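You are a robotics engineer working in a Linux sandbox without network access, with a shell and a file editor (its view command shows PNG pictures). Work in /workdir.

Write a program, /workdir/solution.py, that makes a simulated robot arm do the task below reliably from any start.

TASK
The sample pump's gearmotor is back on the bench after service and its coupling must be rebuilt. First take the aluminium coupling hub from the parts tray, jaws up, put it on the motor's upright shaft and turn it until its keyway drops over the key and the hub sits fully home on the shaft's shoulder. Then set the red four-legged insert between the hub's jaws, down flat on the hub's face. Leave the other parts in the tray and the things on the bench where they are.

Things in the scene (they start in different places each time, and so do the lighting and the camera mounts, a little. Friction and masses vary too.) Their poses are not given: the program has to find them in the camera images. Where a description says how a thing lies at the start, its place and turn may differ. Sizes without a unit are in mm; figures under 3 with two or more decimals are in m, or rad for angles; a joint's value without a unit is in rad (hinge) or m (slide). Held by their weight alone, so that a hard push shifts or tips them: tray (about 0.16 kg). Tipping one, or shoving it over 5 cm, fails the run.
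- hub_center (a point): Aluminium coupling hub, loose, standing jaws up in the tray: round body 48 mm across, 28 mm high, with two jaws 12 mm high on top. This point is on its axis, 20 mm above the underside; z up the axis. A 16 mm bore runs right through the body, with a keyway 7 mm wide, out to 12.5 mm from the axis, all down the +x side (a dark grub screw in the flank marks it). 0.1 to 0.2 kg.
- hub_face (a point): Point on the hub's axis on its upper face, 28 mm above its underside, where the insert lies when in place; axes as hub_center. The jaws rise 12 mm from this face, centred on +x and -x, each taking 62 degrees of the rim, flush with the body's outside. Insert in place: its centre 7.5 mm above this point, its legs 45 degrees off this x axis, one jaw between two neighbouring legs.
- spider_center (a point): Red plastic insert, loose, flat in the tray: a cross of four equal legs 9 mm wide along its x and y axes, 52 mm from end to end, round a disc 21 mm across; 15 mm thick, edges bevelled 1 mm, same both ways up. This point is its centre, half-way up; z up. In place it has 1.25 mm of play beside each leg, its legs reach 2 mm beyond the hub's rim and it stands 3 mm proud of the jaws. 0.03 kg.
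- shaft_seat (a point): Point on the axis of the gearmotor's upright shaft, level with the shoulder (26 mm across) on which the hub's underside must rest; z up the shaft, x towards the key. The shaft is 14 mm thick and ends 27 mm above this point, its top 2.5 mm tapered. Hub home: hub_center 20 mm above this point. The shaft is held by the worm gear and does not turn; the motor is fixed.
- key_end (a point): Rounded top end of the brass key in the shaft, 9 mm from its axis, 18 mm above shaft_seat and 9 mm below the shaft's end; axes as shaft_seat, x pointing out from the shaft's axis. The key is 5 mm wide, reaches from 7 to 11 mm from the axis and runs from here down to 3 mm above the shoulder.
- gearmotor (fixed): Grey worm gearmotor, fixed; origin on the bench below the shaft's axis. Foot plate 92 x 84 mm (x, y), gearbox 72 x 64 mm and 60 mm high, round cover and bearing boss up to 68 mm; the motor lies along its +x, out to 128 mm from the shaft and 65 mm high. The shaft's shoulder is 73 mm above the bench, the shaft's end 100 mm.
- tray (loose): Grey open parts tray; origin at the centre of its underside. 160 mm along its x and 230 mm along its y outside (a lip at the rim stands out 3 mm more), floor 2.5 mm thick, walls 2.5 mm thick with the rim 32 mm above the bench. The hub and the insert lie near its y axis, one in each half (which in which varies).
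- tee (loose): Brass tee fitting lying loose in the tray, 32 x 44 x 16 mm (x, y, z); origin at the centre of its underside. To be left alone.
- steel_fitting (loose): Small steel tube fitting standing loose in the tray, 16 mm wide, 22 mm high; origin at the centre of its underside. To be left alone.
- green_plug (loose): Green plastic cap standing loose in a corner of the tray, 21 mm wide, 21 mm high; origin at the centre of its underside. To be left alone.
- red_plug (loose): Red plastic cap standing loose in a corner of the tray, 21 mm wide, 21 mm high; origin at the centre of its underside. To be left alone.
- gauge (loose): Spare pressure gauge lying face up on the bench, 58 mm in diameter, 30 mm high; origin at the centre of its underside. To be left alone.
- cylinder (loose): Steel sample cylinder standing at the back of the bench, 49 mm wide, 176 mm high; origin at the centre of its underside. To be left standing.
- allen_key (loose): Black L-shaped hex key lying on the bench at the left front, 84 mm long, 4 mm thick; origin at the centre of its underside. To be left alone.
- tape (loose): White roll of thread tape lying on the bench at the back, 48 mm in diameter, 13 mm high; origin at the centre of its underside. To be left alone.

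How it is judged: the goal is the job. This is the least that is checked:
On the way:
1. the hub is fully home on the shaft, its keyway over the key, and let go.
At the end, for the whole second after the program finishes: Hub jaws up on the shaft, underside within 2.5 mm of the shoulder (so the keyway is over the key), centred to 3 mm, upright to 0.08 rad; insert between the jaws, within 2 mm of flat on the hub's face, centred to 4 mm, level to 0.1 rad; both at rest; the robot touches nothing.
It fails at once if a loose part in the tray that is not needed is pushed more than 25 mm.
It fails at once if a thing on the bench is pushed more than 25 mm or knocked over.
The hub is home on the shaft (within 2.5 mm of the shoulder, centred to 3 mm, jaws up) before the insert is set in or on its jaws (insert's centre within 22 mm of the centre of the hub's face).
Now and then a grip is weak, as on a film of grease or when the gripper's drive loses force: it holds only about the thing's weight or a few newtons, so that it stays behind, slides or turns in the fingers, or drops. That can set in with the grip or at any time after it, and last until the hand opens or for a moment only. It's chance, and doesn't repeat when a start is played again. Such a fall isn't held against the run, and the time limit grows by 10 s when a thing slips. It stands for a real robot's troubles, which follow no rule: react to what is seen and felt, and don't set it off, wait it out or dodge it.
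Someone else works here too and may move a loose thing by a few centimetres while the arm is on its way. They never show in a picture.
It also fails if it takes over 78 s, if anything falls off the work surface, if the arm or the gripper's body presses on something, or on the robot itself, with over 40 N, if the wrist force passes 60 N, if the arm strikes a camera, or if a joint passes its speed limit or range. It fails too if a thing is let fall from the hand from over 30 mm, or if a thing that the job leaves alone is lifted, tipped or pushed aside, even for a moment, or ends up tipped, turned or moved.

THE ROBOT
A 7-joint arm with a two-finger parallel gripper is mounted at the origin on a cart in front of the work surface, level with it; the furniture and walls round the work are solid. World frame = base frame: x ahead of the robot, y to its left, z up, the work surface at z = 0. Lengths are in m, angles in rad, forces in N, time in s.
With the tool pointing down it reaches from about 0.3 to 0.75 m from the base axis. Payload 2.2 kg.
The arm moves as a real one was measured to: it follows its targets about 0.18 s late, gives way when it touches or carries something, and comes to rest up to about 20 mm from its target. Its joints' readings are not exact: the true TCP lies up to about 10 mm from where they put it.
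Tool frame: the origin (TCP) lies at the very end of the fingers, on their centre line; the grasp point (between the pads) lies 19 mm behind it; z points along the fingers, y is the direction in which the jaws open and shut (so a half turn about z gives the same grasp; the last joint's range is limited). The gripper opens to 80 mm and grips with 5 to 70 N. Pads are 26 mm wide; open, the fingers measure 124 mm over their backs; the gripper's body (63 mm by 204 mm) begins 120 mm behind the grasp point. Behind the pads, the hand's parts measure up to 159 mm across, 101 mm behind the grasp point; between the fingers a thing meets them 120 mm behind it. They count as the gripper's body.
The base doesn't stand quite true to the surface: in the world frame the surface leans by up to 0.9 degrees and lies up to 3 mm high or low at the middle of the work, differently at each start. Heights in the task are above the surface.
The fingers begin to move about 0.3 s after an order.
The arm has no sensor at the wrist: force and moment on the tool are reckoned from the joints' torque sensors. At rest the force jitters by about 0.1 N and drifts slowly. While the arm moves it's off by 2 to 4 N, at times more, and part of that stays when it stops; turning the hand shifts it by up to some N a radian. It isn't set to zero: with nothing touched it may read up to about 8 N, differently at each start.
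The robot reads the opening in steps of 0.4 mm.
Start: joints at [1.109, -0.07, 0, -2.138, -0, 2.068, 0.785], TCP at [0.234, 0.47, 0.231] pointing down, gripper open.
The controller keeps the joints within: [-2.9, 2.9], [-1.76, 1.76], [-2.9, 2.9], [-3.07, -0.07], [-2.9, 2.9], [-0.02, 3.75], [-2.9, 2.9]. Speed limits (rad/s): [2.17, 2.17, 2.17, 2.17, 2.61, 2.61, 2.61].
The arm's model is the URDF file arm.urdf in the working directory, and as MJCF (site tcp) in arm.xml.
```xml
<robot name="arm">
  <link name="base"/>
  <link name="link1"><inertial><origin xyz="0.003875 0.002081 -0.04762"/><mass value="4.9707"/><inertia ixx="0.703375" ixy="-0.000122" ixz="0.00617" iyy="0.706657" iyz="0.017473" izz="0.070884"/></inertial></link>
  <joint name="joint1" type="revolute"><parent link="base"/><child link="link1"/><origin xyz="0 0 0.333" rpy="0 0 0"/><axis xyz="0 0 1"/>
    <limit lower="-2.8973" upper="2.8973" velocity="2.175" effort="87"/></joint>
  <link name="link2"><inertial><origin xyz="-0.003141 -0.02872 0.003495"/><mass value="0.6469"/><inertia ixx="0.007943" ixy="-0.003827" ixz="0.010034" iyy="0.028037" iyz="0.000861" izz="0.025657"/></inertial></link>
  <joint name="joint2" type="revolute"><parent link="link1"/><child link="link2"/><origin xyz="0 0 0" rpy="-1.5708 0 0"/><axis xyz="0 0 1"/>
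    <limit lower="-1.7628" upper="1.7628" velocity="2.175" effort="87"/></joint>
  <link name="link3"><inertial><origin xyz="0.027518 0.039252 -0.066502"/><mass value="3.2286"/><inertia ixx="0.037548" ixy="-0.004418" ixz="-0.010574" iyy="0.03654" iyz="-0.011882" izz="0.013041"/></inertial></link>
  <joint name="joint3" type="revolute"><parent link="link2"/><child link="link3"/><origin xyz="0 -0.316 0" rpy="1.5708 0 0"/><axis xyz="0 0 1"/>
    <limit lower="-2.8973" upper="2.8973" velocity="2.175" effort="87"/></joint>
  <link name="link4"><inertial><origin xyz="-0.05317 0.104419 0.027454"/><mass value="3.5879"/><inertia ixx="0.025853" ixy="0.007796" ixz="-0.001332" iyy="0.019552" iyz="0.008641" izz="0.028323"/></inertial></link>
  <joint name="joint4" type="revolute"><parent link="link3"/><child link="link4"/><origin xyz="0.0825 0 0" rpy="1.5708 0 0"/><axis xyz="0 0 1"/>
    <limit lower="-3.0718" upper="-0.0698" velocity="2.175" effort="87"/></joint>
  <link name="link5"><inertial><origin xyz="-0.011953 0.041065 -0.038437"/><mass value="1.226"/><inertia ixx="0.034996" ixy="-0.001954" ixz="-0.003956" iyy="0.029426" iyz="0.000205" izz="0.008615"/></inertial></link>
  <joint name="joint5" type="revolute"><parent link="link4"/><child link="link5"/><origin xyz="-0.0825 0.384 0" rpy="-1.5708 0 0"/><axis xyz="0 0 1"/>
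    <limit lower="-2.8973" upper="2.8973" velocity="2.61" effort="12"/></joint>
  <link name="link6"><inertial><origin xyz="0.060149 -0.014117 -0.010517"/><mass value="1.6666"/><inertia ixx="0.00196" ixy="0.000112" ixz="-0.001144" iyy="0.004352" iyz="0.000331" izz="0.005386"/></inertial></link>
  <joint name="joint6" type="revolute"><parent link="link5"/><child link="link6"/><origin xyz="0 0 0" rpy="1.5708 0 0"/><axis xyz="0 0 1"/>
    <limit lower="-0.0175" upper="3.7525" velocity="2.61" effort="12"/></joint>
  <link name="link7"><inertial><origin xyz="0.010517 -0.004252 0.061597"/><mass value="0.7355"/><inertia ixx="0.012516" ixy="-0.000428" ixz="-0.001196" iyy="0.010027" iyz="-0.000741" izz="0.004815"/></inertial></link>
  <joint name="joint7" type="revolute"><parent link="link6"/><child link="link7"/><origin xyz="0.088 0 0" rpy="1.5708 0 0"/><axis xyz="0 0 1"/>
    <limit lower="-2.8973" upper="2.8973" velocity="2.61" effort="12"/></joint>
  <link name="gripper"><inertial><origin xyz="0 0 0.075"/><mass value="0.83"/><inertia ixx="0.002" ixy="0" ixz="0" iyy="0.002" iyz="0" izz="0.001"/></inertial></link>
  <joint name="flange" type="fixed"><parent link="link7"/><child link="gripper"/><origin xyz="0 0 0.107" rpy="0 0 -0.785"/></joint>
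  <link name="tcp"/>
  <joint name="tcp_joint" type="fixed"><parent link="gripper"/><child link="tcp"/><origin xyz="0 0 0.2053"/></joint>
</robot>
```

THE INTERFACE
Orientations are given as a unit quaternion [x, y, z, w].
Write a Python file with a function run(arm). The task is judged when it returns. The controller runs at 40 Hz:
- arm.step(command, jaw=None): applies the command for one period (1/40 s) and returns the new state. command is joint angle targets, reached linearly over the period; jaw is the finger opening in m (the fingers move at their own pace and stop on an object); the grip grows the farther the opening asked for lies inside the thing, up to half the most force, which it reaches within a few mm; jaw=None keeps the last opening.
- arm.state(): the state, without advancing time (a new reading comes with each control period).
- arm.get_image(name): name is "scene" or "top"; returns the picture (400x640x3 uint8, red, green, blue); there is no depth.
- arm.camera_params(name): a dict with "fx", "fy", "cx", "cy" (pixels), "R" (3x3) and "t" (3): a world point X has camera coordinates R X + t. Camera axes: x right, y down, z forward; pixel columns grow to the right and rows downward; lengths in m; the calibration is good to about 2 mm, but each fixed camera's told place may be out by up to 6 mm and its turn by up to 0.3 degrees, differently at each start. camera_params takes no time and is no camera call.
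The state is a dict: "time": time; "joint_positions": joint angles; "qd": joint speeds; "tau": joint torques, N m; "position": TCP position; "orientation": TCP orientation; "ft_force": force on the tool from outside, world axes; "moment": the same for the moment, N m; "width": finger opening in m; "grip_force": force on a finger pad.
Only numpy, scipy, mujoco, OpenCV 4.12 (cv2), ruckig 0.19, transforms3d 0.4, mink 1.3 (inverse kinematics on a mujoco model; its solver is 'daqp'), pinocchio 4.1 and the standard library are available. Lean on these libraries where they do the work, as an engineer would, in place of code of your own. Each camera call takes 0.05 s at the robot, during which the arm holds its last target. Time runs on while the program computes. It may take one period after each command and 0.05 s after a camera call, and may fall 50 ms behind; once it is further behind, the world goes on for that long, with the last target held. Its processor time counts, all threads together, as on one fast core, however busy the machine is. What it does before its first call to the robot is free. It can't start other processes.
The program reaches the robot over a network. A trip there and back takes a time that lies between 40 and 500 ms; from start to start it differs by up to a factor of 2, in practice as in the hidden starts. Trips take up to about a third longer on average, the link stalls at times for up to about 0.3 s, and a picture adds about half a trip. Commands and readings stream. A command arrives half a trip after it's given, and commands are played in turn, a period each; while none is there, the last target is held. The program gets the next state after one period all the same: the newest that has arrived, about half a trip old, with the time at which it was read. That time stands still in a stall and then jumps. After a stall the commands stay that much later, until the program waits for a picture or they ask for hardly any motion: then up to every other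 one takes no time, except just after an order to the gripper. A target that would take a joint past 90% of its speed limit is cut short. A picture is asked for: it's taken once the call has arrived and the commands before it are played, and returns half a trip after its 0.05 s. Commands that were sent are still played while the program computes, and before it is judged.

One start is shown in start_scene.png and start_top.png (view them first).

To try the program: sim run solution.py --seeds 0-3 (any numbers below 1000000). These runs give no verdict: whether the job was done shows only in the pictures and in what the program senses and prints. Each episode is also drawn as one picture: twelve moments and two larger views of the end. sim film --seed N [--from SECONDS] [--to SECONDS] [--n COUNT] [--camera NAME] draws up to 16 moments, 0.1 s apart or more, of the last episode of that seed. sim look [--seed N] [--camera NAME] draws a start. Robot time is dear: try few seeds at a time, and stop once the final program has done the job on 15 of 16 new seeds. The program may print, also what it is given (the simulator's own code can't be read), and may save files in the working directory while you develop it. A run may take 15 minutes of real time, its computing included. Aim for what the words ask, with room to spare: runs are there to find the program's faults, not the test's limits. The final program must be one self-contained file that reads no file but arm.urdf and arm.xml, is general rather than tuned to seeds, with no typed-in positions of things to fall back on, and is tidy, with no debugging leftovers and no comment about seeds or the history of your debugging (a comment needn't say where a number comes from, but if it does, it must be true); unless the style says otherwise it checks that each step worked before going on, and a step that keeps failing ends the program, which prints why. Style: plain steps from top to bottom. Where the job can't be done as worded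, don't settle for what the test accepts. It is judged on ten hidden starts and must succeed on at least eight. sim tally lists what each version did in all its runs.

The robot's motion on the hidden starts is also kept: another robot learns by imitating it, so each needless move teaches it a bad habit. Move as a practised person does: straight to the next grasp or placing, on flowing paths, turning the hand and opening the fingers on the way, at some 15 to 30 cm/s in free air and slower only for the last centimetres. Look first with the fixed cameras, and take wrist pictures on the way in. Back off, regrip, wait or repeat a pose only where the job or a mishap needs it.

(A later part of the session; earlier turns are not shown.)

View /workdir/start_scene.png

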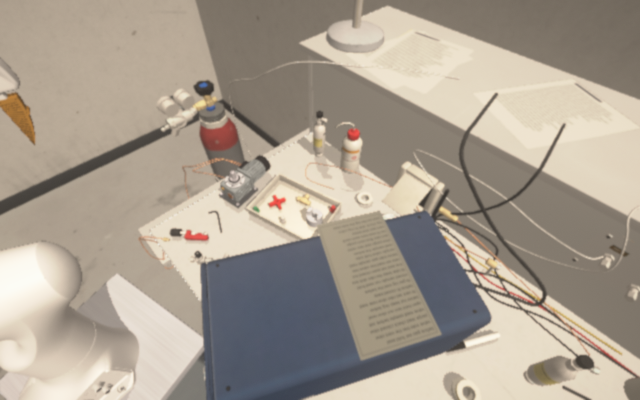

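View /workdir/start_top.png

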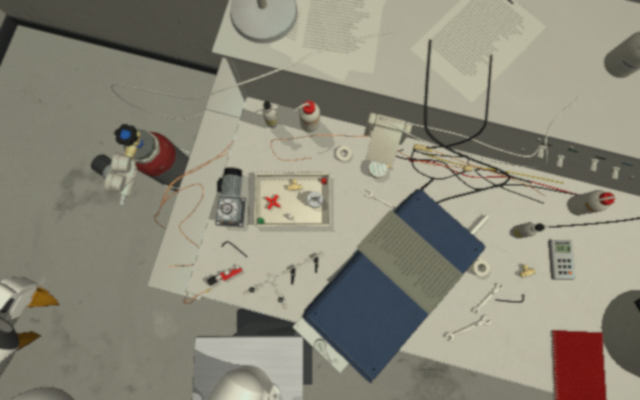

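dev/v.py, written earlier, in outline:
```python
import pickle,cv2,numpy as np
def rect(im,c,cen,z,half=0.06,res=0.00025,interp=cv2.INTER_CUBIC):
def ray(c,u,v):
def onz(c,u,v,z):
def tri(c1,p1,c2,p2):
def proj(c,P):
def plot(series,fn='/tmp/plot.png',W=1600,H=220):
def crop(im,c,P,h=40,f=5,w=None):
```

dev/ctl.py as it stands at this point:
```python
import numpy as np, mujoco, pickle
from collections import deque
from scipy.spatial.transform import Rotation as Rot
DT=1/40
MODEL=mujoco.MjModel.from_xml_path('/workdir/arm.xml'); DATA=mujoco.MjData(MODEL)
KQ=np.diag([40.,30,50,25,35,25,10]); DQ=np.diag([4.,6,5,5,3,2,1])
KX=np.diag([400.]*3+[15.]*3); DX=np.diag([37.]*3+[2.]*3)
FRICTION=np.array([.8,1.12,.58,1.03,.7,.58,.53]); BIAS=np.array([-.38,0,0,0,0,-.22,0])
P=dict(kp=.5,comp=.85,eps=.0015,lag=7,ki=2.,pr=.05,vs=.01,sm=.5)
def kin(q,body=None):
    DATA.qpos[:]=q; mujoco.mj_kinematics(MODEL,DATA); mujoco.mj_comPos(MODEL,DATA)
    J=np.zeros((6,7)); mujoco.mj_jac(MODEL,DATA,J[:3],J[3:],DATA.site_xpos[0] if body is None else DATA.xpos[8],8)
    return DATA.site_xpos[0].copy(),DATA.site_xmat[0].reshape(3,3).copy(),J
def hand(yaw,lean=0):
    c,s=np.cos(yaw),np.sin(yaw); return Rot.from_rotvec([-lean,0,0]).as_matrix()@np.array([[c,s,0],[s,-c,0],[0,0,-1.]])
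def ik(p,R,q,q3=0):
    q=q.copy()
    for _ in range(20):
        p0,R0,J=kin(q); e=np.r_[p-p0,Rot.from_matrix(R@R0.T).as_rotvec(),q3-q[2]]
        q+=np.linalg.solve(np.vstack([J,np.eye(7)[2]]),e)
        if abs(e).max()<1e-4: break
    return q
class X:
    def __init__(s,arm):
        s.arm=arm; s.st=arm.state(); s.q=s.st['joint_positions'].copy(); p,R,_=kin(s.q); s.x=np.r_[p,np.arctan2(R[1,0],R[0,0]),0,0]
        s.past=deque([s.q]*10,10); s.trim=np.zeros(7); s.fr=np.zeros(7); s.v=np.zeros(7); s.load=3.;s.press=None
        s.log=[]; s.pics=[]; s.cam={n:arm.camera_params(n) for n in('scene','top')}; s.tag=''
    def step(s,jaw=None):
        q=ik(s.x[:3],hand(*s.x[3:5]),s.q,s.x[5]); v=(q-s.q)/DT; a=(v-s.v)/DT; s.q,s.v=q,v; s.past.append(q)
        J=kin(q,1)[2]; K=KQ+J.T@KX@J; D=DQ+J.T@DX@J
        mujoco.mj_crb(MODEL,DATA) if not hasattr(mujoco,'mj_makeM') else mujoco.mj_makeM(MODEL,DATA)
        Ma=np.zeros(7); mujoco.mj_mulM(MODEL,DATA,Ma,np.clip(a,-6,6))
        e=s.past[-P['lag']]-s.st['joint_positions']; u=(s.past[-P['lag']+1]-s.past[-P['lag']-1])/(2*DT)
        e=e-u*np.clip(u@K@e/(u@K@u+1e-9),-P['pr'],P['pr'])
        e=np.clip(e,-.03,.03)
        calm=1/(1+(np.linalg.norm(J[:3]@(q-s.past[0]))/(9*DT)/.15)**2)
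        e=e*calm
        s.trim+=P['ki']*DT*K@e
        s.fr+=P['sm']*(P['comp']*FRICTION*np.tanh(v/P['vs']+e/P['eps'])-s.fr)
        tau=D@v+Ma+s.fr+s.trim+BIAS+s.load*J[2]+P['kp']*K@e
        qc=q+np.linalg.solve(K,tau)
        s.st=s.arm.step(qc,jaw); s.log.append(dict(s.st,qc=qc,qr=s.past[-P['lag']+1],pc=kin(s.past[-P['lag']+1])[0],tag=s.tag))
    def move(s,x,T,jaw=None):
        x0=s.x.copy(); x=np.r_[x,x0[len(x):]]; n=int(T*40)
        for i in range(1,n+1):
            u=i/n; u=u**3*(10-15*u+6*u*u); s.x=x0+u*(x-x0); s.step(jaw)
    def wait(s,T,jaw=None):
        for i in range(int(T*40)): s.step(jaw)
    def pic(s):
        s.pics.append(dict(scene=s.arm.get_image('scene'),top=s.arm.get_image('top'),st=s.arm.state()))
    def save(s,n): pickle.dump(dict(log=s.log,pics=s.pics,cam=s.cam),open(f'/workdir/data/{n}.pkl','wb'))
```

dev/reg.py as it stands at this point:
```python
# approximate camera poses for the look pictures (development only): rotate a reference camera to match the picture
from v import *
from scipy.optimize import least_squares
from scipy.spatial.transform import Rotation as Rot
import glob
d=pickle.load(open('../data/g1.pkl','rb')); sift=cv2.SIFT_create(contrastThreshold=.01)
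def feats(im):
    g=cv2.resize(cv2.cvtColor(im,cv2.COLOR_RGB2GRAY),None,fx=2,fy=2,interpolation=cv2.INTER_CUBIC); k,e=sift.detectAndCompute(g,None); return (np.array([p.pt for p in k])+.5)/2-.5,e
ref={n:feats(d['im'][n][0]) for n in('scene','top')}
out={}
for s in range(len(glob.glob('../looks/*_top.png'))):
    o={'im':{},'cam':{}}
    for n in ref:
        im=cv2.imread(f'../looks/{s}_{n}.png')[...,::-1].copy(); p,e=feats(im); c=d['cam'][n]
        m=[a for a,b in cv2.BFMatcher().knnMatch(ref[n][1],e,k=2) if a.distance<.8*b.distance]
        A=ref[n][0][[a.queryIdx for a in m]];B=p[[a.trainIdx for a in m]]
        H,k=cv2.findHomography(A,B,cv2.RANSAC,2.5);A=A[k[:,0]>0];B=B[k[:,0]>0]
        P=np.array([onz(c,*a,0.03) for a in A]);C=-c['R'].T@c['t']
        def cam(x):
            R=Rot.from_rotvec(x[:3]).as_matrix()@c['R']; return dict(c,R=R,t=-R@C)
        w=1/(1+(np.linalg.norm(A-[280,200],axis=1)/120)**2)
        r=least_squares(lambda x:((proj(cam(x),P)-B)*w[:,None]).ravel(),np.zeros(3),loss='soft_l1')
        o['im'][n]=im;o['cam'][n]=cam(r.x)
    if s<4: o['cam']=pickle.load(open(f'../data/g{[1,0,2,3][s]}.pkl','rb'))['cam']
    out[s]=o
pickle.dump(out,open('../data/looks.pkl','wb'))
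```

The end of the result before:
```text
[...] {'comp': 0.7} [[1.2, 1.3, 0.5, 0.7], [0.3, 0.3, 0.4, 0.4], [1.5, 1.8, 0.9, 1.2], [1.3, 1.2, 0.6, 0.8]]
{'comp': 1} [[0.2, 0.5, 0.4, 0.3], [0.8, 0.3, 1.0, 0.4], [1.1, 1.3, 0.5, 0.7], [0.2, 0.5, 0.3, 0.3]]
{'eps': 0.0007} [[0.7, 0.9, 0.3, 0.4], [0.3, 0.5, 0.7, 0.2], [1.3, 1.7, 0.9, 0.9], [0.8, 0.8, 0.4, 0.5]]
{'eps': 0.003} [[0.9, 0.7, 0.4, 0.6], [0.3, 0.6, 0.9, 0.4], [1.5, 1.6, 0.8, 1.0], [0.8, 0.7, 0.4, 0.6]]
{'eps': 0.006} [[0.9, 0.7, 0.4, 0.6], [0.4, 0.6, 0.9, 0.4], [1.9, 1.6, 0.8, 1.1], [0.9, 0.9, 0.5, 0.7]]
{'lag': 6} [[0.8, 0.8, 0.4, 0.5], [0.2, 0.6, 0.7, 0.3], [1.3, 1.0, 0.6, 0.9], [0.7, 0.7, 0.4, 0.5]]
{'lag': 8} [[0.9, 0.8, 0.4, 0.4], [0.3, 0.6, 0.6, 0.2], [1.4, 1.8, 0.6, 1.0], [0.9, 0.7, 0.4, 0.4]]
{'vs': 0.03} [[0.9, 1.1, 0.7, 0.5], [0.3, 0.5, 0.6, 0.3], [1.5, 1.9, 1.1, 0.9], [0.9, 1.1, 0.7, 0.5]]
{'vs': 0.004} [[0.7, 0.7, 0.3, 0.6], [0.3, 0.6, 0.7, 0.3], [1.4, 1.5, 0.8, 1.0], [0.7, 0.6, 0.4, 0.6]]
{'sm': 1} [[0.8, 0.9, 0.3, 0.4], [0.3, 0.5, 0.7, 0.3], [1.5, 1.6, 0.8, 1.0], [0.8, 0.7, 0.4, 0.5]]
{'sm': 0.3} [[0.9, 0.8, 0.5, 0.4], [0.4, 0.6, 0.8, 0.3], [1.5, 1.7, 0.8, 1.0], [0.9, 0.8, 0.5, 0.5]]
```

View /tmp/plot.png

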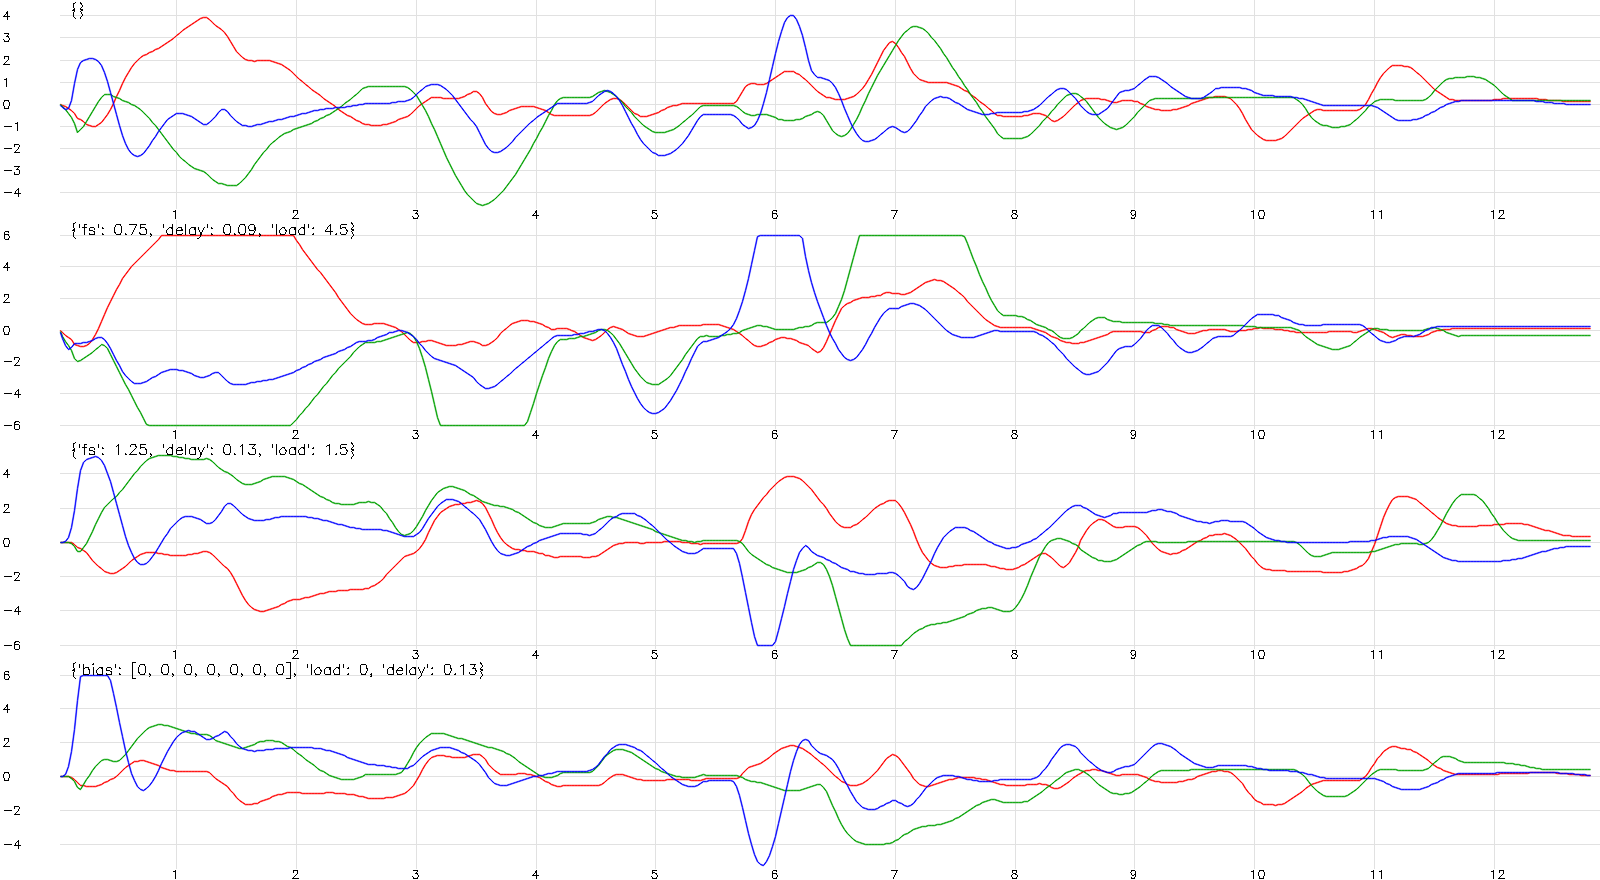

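```bash
cd /workdir/dev; python - <<'E'
s=open('ctl.py').read()
import re
s=re.sub(r"P=dict\(.*\)","P=dict(ki=2.,kp=.7,comp=.97,eps=.0015,lag=7,vs=.006,sm=.6,pr=.025)",s)
s=s.replace("        e=np.clip(e,-.03,.03)\n","""        if s.press:
            Jt=kin(q)[2]; dz=np.linalg.solve(np.vstack([Jt,np.eye(7)[2]]),np.eye(7)[2]); e=(e-dz*(Jt[2]@e))*(s.press==1)
        e=np.clip(e,-.03,.03)
""")
open('ctl.py','w').write(s)
from v import *
d=pickle.load(open('../data/g1.pkl','rb'));T=d['cam']['top']
f=lambda p:(np.array(p)+.5)/2.5-.5
print(onz(T,*f((853,533)),.033),onz(T,*f((763,523)),.015),onz(T,*f((613.5,459.5)),.07))
E
cat ctl.py > e2.py; cat >> e2.py <<'E'
def run(arm):
    x=X(arm); x.pic(); o=np.array([.003,-.006,0]); H=np.array([.535,-.249,0])+o; S=np.array([.613,.030,0])+o; I=np.array([.548,-.143,0])+o
    Z=lambda z:np.array([0,0,z])
    x.move([.55,.05,.17,.6],2.5); x.wait(.2); x.pic()
    x.move(np.r_[H+[0,.03,.075],1.2,.2],1.6); x.wait(.2); x.pic()
    x.move(np.r_[H+Z(.06),1.2,0],.8); x.wait(.1)
    x.move(H+Z(.018),.9); x.wait(.2); x.tag='grip'; x.wait(1.0,.035); x.load+=1.5; x.pic(); x.tag=''
    x.move(H+Z(.13),1.); x.move(np.r_[H+[.03,.12,.15],.9],1.); x.wait(.2); x.pic()
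    x.move(np.r_[S+Z(.14),.9,.15],1.2); x.wait(.2); x.pic()
    x.move(np.r_[S+Z(.13),.9,0],.7); x.wait(.3); x.pic()
    x.tag='down'; x.press=2
    for i in range(70):
        x.x[2]=max(x.x[2]-.025*DT,x.st['position'][2]-.015); x.step()
    x.pic(); print(x.st['position'])
    x.tag='turn'; x.press=1
    for i in range(80):
        x.x[3]-=.6*DT; x.x[2]=max(x.x[2]-.025*DT,x.st['position'][2]-.015); x.step()
    x.pic(); print(x.st['position'])
    x.save('e2')
E
cd ..; sim run dev/e2.py --seeds 0
cd dev; cat > show.py <<'E'
from v import *; import sys
from scipy.spatial.transform import Rotation as Rot
d=pickle.load(open(f'../data/{sys.argv[1]}.pkl','rb'));L=d['log'];g=lambda k:np.array([l[k] for l in L])
t=g('time')
plot([('p-pc mm',t,np.clip(1e3*(g('position')-g('pc')),-10,10)),('z',t,g('position')[:,2]*1e3),('q-qr mrad',t,np.clip(1e3*(g('joint_positions')-g('qr')),-30,30)),('F',t,g('ft_force')),('M',t,g('moment')),('w',t,np.c_[g('width')*1e3,g('grip_force')])],H=200)
grid([crop(p[n],d['cam'][n],p['st']['position'],30,7) for n in('scene','top') for p in d['pics'][1:9]],4)
E
python show.py e2
```

View /tmp/plot.png

View /tmp/a.png

```text
[ 0.53447036 -0.25265826  0.033     ] [ 0.54907087 -0.14308294  0.015     ] [0.61715772 0.03349015 0.07      ]
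seed 0: ran (19.36 s, 0.05 s of it while the program computed)
  peaks (forces smoothed over 0.04 s; joint_speed as a share of its limit): {'wrist_N': 9.54, 'joint_speed': 0.38}
  printed:
    [0.61781569 0.02784459 0.10693197]
    [0.61724255 0.0243993  0.10709477]
seed 0 drawn, picture: /workdir/pics/film_6_0.png
1 run
```

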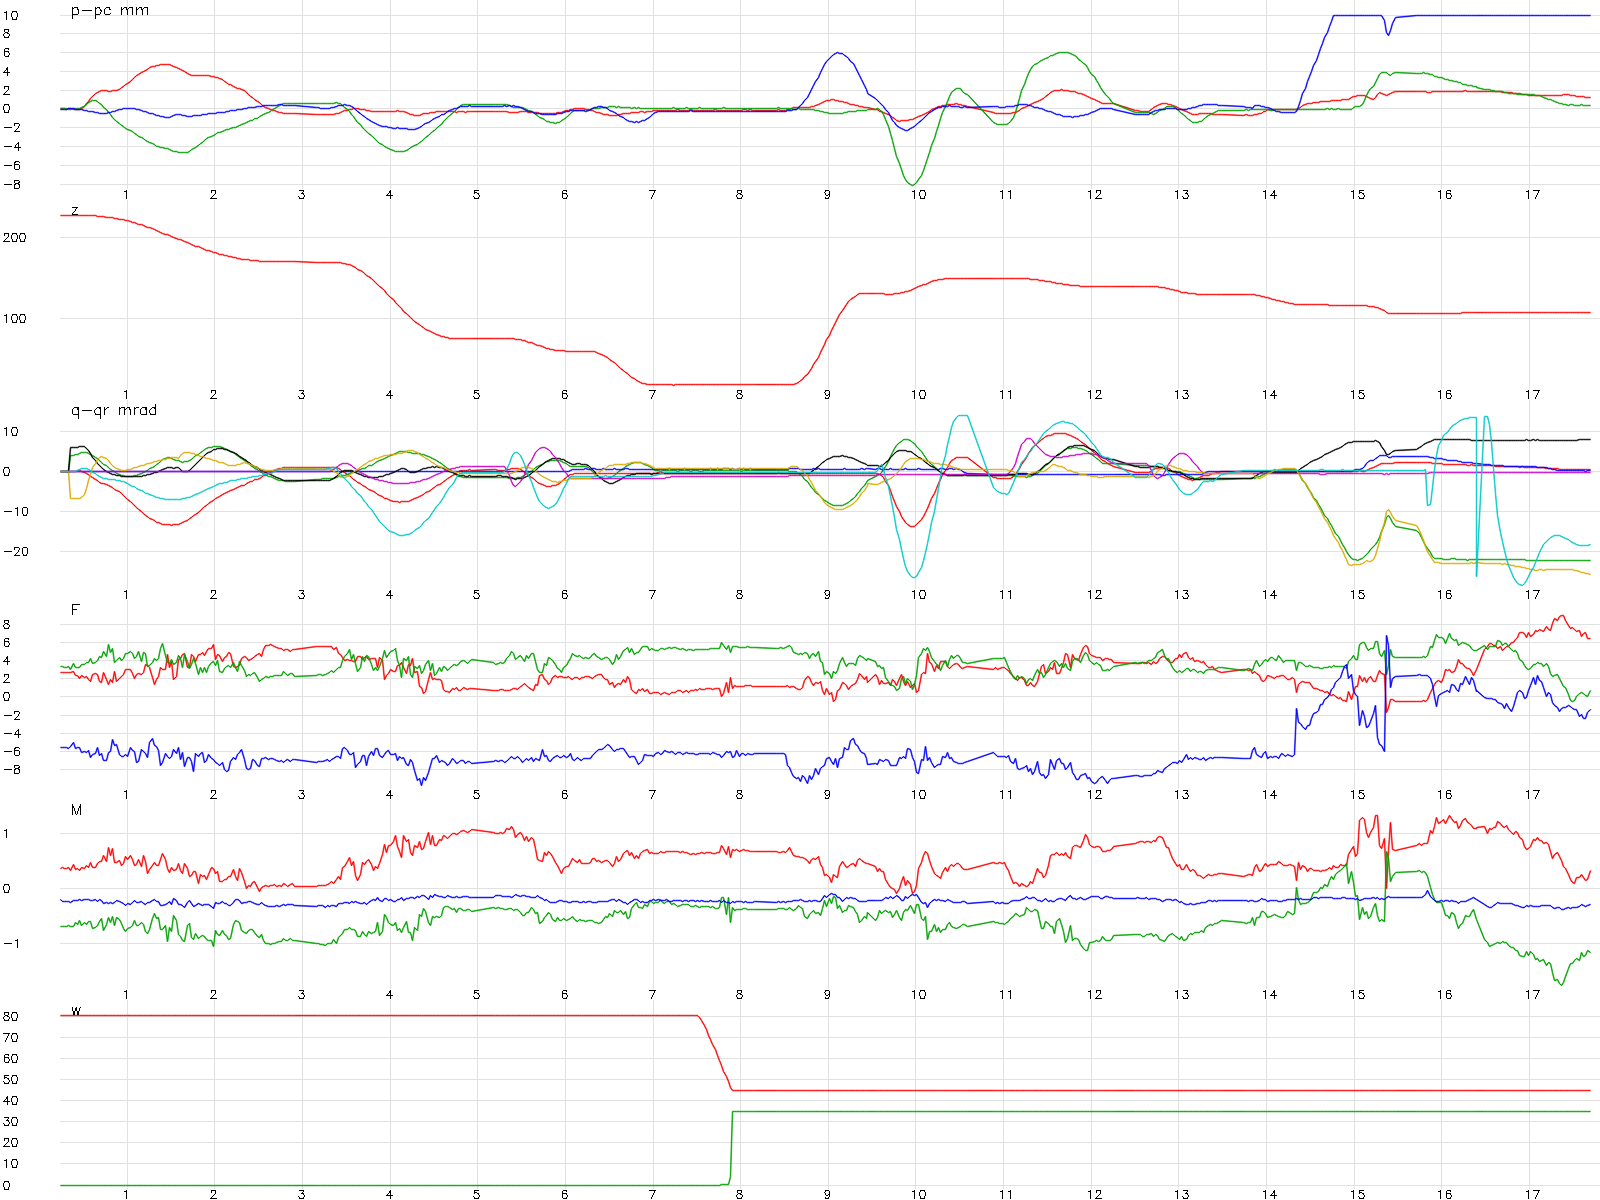

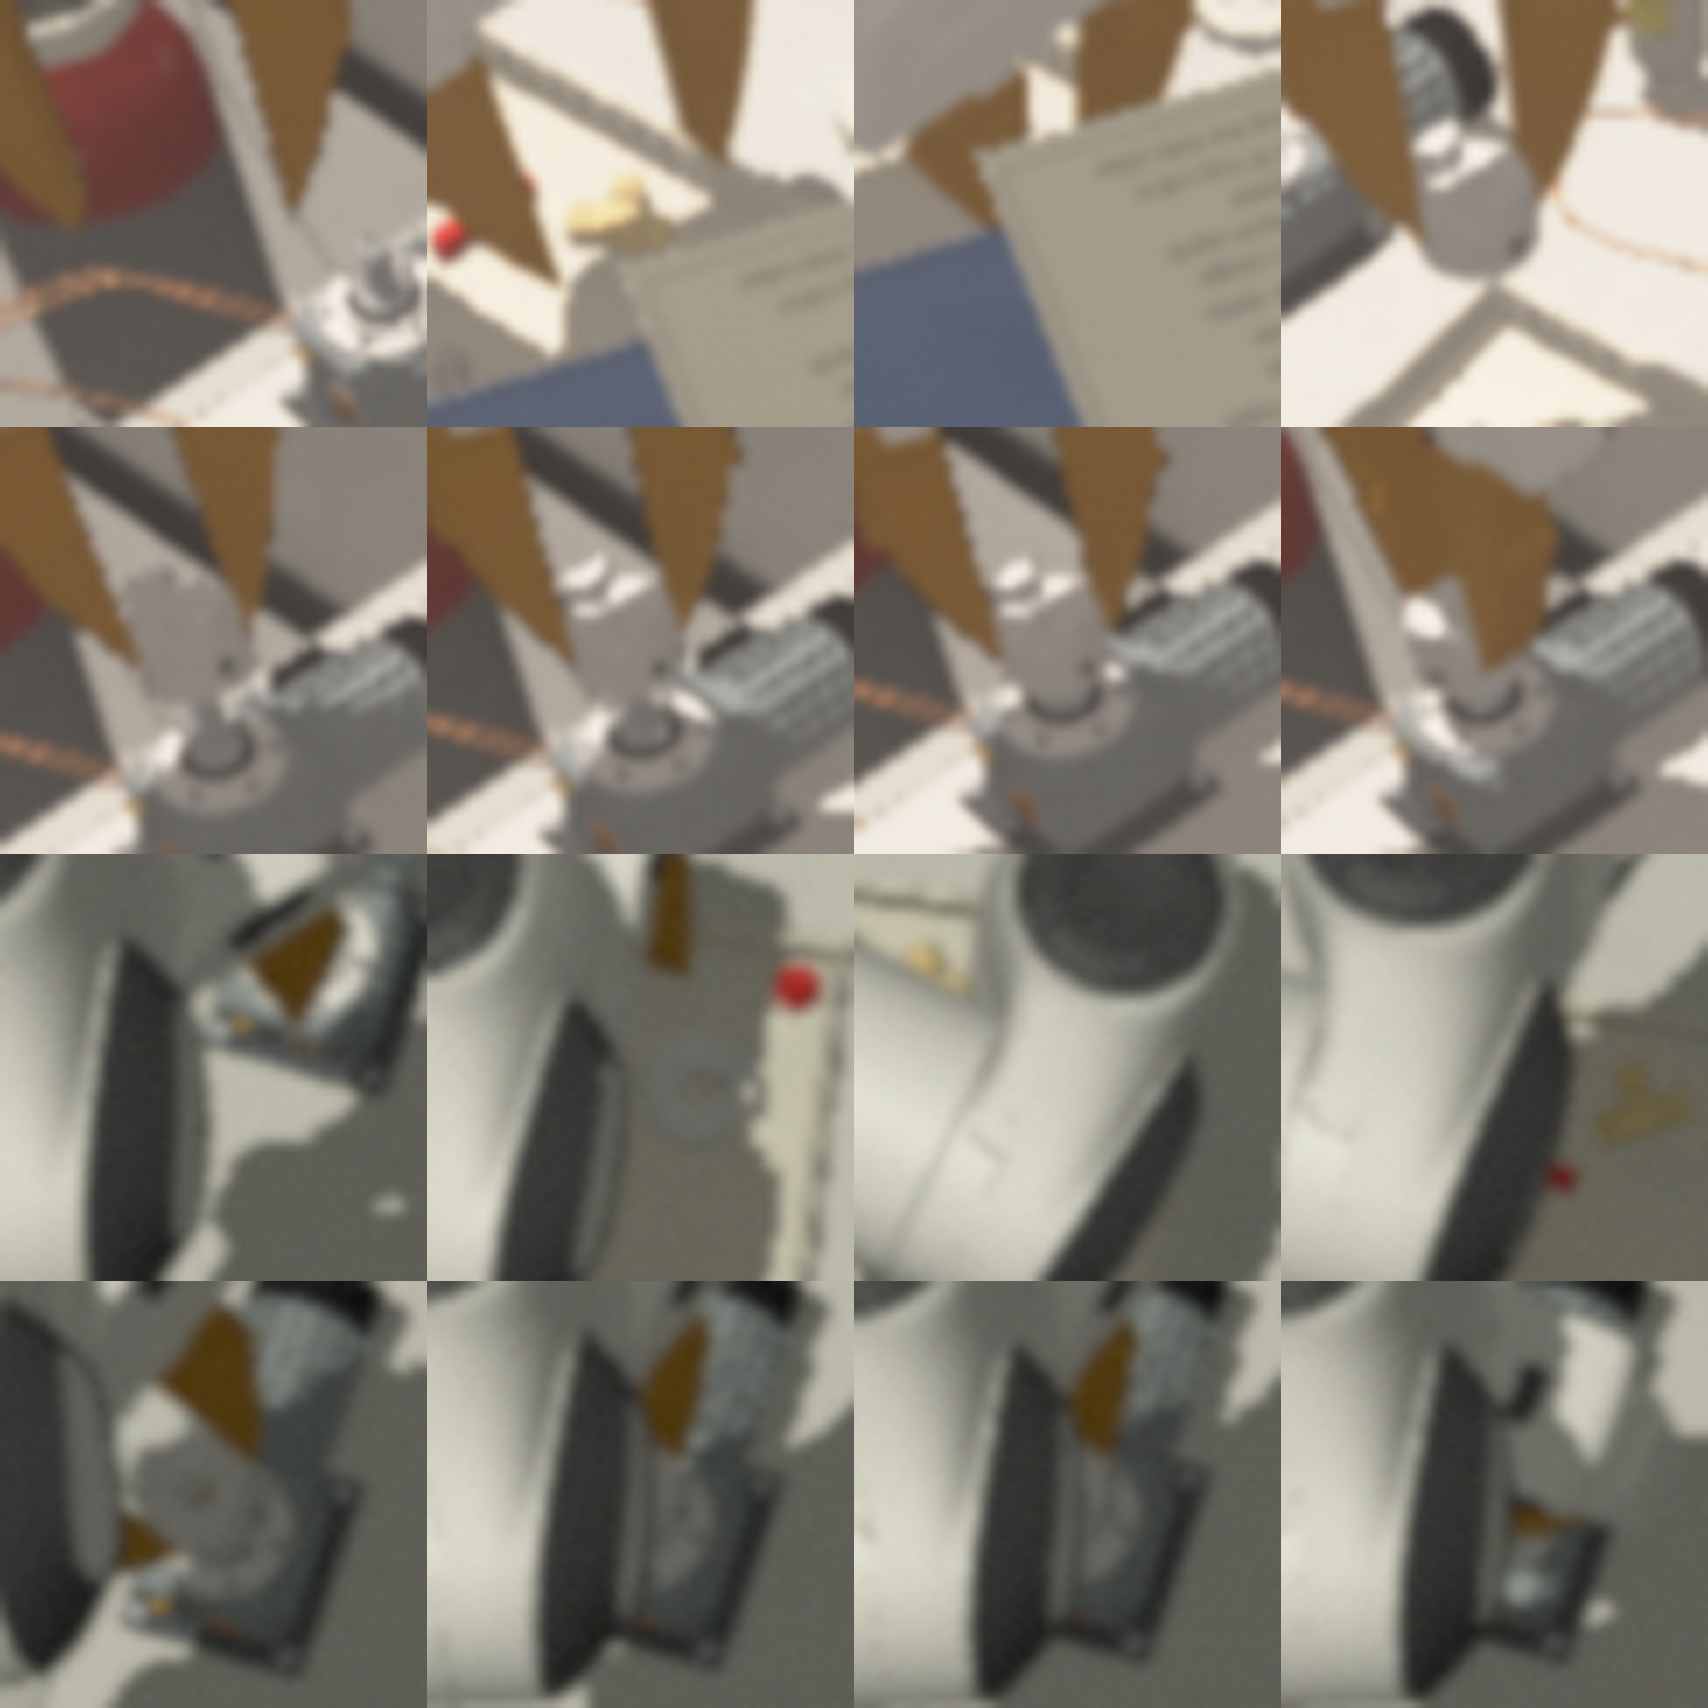

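```bash
cd /workdir/dev; cat > p1.py <<'E'
from v import *
import time
L=pickle.load(open('../data/looks.pkl','rb'))
RES=.002
def plan(im,c,z,cen=(.55,-.05),half=(.25,.4)):
    xs=np.arange(cen[0]-half[0],cen[0]+half[0],RES);ys=np.arange(cen[1]-half[1],cen[1]+half[1],RES)
    X,Y=np.meshgrid(xs,ys,indexing='ij');uv=proj(c,np.stack([X,Y,0*X+z],-1)).astype('f')
    return cv2.remap(im.astype('f'),uv[...,0],uv[...,1],cv2.INTER_LINEAR),np.stack([X,Y],-1)
def kern(f,r):
    g=np.arange(-int(r/RES),int(r/RES)+1)*RES;X,Y=np.meshgrid(g,g,indexing='ij');return f(X,Y).astype('f')
def peak(s,XY): i=np.unravel_index(s.argmax(),s.shape);return XY[i],s[i]
def radial(im,prof,r):
    k=cv2.GaussianBlur(kern(lambda x,y:np.interp(np.hypot(x,y)*1e3,*prof),r),(0,0),1.2);m=kern(lambda x,y:np.hypot(x,y)<=r,r);k=(k-k[m>0].mean())*m;k/=np.linalg.norm(k)
    a=cv2.filter2D(im,-1,k);v=cv2.filter2D(im*im,-1,m)-cv2.filter2D(im,-1,m)**2/m.sum();return a/np.sqrt(np.maximum(v,0)+m.sum()*4)
out={}
for s,o in L.items():
    im,c=o['im']['top'],o['cam']['top'];A,XY=plan(im,c,.018);S=A.sum(-1)+10
    red=np.clip((A[...,0]-A[...,1:].max(-1))/S/.25,0,1);gr=np.clip((A[...,1]-A[...,[0,2]].max(-1))/S/.15,0,1)
    best=[]
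    for a in np.arange(0,90,10):
        ca,sa=np.cos(np.radians(a)),np.sin(np.radians(a))
        k=cv2.GaussianBlur(kern(lambda x,y:((np.minimum(abs(ca*x+sa*y),abs(ca*y-sa*x))<.0045)|(np.hypot(x,y)<.0105))&(np.hypot(x,y)<.026),.032),(0,0),1.2)
        m=np.pad(cv2.matchTemplate(red,k,cv2.TM_CCOEFF)/np.sum((k-k.mean())**2),16);best.append((*peak(m,XY),a))
    I,sc,a=max(best,key=lambda b:b[1])
    near=np.linalg.norm(XY-I,axis=-1);near=(near<.22)&(near>.033)
    k=kern(lambda x,y:np.where(np.hypot(x,y)<.0105,1/87,np.where(np.hypot(x,y)<.022,-3/290,0)*(np.hypot(x,y)>.014)),.022)
    G,sg=peak(cv2.filter2D(gr,-1,k)*near,XY);near&=abs(np.linalg.norm(XY-G,axis=-1)-.225)<.03;R,sr=peak(cv2.filter2D(red,-1,k)*near,XY)
    B,_=plan(im,c,.07);m=radial(B.mean(-1),([0,12,13,16,17,27,28,34],[.7,.7,0,0,1,1,.3,.3]),.033);Mo,sm=peak(m,XY);m[np.linalg.norm(XY-Mo,axis=-1)<.02]=0
    d=G-R if G[0]>R[0] else R-G;C=(G+R)/2
    print(s,I.round(3),round(sc,2),a,'plugs',round(sg,2),round(sr,2),np.linalg.norm(d).round(4),np.degrees(np.arctan2(d[1],d[0])).round(),C.round(3),'motor',Mo.round(3),round(sm,2),round(m.max(),2))
    out[s]=dict(I=I,a=a,G=G,R=R,M=Mo,C=C,d=d)
pickle.dump(out,open('/tmp/p1.pkl','wb'))
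grid([rect(L[s]['im']['top'],L[s]['cam']['top'],out[s]['M'],.07,.04,.00032)[...,::-1] for s in range(48)],8)
E
python p1.py
```

View /tmp/a.png

```text
0 [ 0.55  -0.142] 1.04 70 plugs 0.72 0.68 0.2336 -65.0 [ 0.533 -0.19 ] motor [0.616 0.034] 0.58 0.43
1 [ 0.514 -0.218] 1.0 20 plugs 0.64 0.7 0.2319 -56.0 [ 0.525 -0.158] motor [0.578 0.064] 0.63 0.4
2 [ 0.54 -0.12] 1.02 10 plugs 0.76 0.71 0.2337 -42.0 [ 0.559 -0.18 ] motor [ 0.712 -0.102] 0.4 0.39
3 [ 0.53  -0.242] 0.99 40 plugs 0.68 0.74 0.2324 -48.0 [ 0.529 -0.185] motor [0.568 0.036] 0.6 0.4
4 [ 0.556 -0.224] 0.99 40 plugs 0.48 0.74 0.2346 -71.0 [ 0.554 -0.171] motor [0.62 0.03] 0.46 0.42
5 [ 0.55 -0.14] 0.99 50 plugs 0.48 0.75 0.23 -50.0 [ 0.56  -0.208] motor [0.62  0.048] 0.73 0.42
6 [ 0.542 -0.176] 0.81 80 plugs 0.48 0.62 0.2269 -33.0 [ 0.511 -0.132] motor [ 0.64  -0.004] 0.65 0.42
7 [ 0.61  -0.216] 1.05 20 plugs 0.61 0.75 0.2324 -52.0 [ 0.589 -0.164] motor [0.638 0.04 ] 0.56 0.39
8 [ 0.568 -0.27 ] 0.97 60 plugs 0.52 0.75 0.2299 -64.0 [ 0.579 -0.215] motor [ 0.45  -0.018] 0.76 0.42
9 [ 0.508 -0.096] 1.03 10 plugs 0.57 0.8 0.2319 -58.0 [ 0.522 -0.162] motor [0.67 0.01] 0.62 0.38
10 [ 0.508 -0.27 ] 0.88 40 plugs 0.54 0.6 0.2282 -87.0 [ 0.543 -0.23 ] motor [0.606 0.032] 0.74 0.41
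11 [ 0.612 -0.246] 1.04 40 plugs 0.76 0.68 0.2336 -47.0 [ 0.597 -0.188] motor [0.458 0.074] 0.41 0.4
12 [ 0.486 -0.046] 0.95 20 plugs 0.64 0.73 0.2296 -38.0 [ 0.513 -0.094] motor [0.646 0.028] 0.67 0.42
13 [ 0.518 -0.156] 0.99 40 plugs 0.62 0.66 0.2341 -33.0 [ 0.552 -0.206] motor [0.628 0.056] 0.65 0.39
14 [ 0.516 -0.222] 1.01 30 plugs 0.67 0.67 0.2372 -66.0 [ 0.531 -0.166] motor [0.608 0.03 ] 0.71 0.4
15 [ 0.624 -0.26 ] 0.88 10 plugs 0.38 0.67 0.2322 -42.0 [ 0.61  -0.198] motor [0.61  0.032] 0.66 0.39
16 [ 0.576 -0.132] 1.03 50 plugs 0.46 0.82 0.2281 -35.0 [ 0.611 -0.188] motor [0.554 0.034] 0.61 0.42
17 [ 0.566 -0.258] 0.95 80 plugs 0.58 0.61 0.23 -61.0 [ 0.569 -0.201] motor [ 0.54 -0.01] 0.57 0.38
18 [ 0.616 -0.218] 0.94 80 plugs 0.63 0.63 0.2291 -45.0 [ 0.597 -0.167] motor [0.458 0.082] 0.66 0.39
19 [ 0.52  -0.206] 0.87 60 plugs 0.65 0.58 0.229 -71.0 [ 0.536 -0.148] motor [0.554 0.05 ] 0.71 0.38
20 [ 0.484 -0.096] 1.07 70 plugs 0.73 0.76 0.2284 -37.0 [ 0.505 -0.143] motor [0.654 0.   ] 0.52 0.42
21 [ 0.568 -0.122] 0.91 50 plugs 0.53 0.7 0.2312 -53.0 [ 0.556 -0.178] motor [0.502 0.058] 0.68 0.4
22 [ 0.522 -0.256] 0.94 70 plugs 0.58 0.76 0.2285 -67.0 [ 0.537 -0.189] motor [0.518 0.034] 0.62 0.37
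23 [ 0.566 -0.106] 1.03 30 plugs 0.69 0.68 0.2293 -43.0 [ 0.594 -0.158] motor [0.52 0.06] 0.57 0.41
24 [ 0.516 -0.04 ] 1.05 10 plugs 0.7 0.76 0.2364 -36.0 [ 0.524 -0.091] motor [0.668 0.006] 0.54 0.4
25 [ 0.606 -0.254] 1.01 10 plugs 0.57 0.62 0.2292 -32.0 [ 0.583 -0.207] motor [0.5  0.03] 0.54 0.52
26 [ 0.528 -0.218] 0.95 0 plugs 0.58 0.75 0.23 -40.0 [ 0.51  -0.168] motor [0.636 0.012] 0.7 0.39
27 [ 0.546 -0.08 ] 1.03 20 plugs 0.64 0.74 0.2269 -41.0 [ 0.552 -0.148] motor [0.524 0.058] 0.69 0.4
28 [ 0.508 -0.082] 1.04 30 plugs 0.69 0.74 0.2321 -47.0 [ 0.511 -0.135] motor [0.656 0.02 ] 0.63 0.44
29 [ 0.546 -0.258] 1.01 10 plugs 0.64 0.63 0.2294 -48.0 [ 0.523 -0.199] motor [0.584 0.01 ] 0.77 0.39
30 [ 0.546 -0.114] 1.07 60 plugs 0.64 0.66 0.2264 -62.0 [ 0.529 -0.172] motor [0.546 0.028] 0.6 0.44
31 [ 0.556 -0.25 ] 0.97 70 plugs 0.62 0.75 0.2274 -34.0 [ 0.536 -0.19 ] motor [0.568 0.024] 0.59 0.39
32 [ 0.59  -0.232] 0.99 30 plugs 0.59 0.76 0.2308 -38.0 [ 0.573 -0.167] motor [0.522 0.042] 0.58 0.39
33 [ 0.53  -0.236] 1.04 0 plugs 0.53 0.8 0.229 -51.0 [ 0.514 -0.169] motor [0.622 0.03 ] 0.6 0.38
34 [ 0.604 -0.282] 0.93 80 plugs 0.49 0.69 0.2348 -54.0 [ 0.587 -0.217] motor [ 0.468 -0.036] 0.77 0.38
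35 [ 0.502 -0.174] 0.87 60 plugs 0.54 0.68 0.2348 -54.0 [ 0.509 -0.115] motor [0.662 0.006] 0.65 0.38
36 [ 0.502 -0.1  ] 0.94 40 plugs 0.48 0.73 0.2346 -39.0 [ 0.519 -0.166] motor [0.474 0.038] 0.63 0.38
37 [ 0.572 -0.132] 1.03 50 plugs 0.57 0.74 0.2305 -45.0 [ 0.59  -0.181] motor [0.608 0.046] 0.52 0.4
38 [ 0.526 -0.25 ] 0.91 60 plugs 0.43 0.74 0.2354 -49.0 [ 0.519 -0.189] motor [0.61  0.038] 0.52 0.39
39 [ 0.562 -0.274] 0.95 40 plugs 0.56 0.73 0.2328 -72.0 [ 0.573 -0.227] motor [ 0.47  -0.004] 0.68 0.38
40 [ 0.578 -0.16 ] 0.98 70 plugs 0.64 0.68 0.2326 -65.0 [ 0.566 -0.211] motor [ 0.574 -0.008] 0.65 0.42
41 [ 0.528 -0.14 ] 0.81 10 plugs 0.59 0.57 0.2346 -34.0 [ 0.555 -0.19 ] motor [0.638 0.05 ] 0.7 0.38
42 [ 0.574 -0.262] 0.88 80 plugs 0.45 0.7 0.2306 -47.0 [ 0.559 -0.194] motor [ 0.55  -0.004] 0.61 0.42
43 [ 0.528 -0.212] 0.97 60 plugs 0.55 0.73 0.2281 -32.0 [ 0.511 -0.164] motor [0.652 0.012] 0.67 0.39
44 [ 0.518 -0.12 ] 1.02 10 plugs 0.75 0.63 0.2295 -49.0 [ 0.516 -0.19 ] motor [0.564 0.026] 0.59 0.38
45 [ 0.566 -0.228] 1.04 30 plugs 0.71 0.72 0.2327 -66.0 [ 0.566 -0.174] motor [0.504 0.032] 0.58 0.39
46 [ 0.486 -0.038] 1.04 70 plugs 0.59 0.8 0.2335 -34.0 [ 0.499 -0.087] motor [0.634 0.03 ] 0.68 0.39
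47 [ 0.476 -0.032] 1.0 30 plugs 0.68 0.74 0.2336 -21.0 [ 0.513 -0.084] motor [0.66  0.028] 0.62 0.4
```

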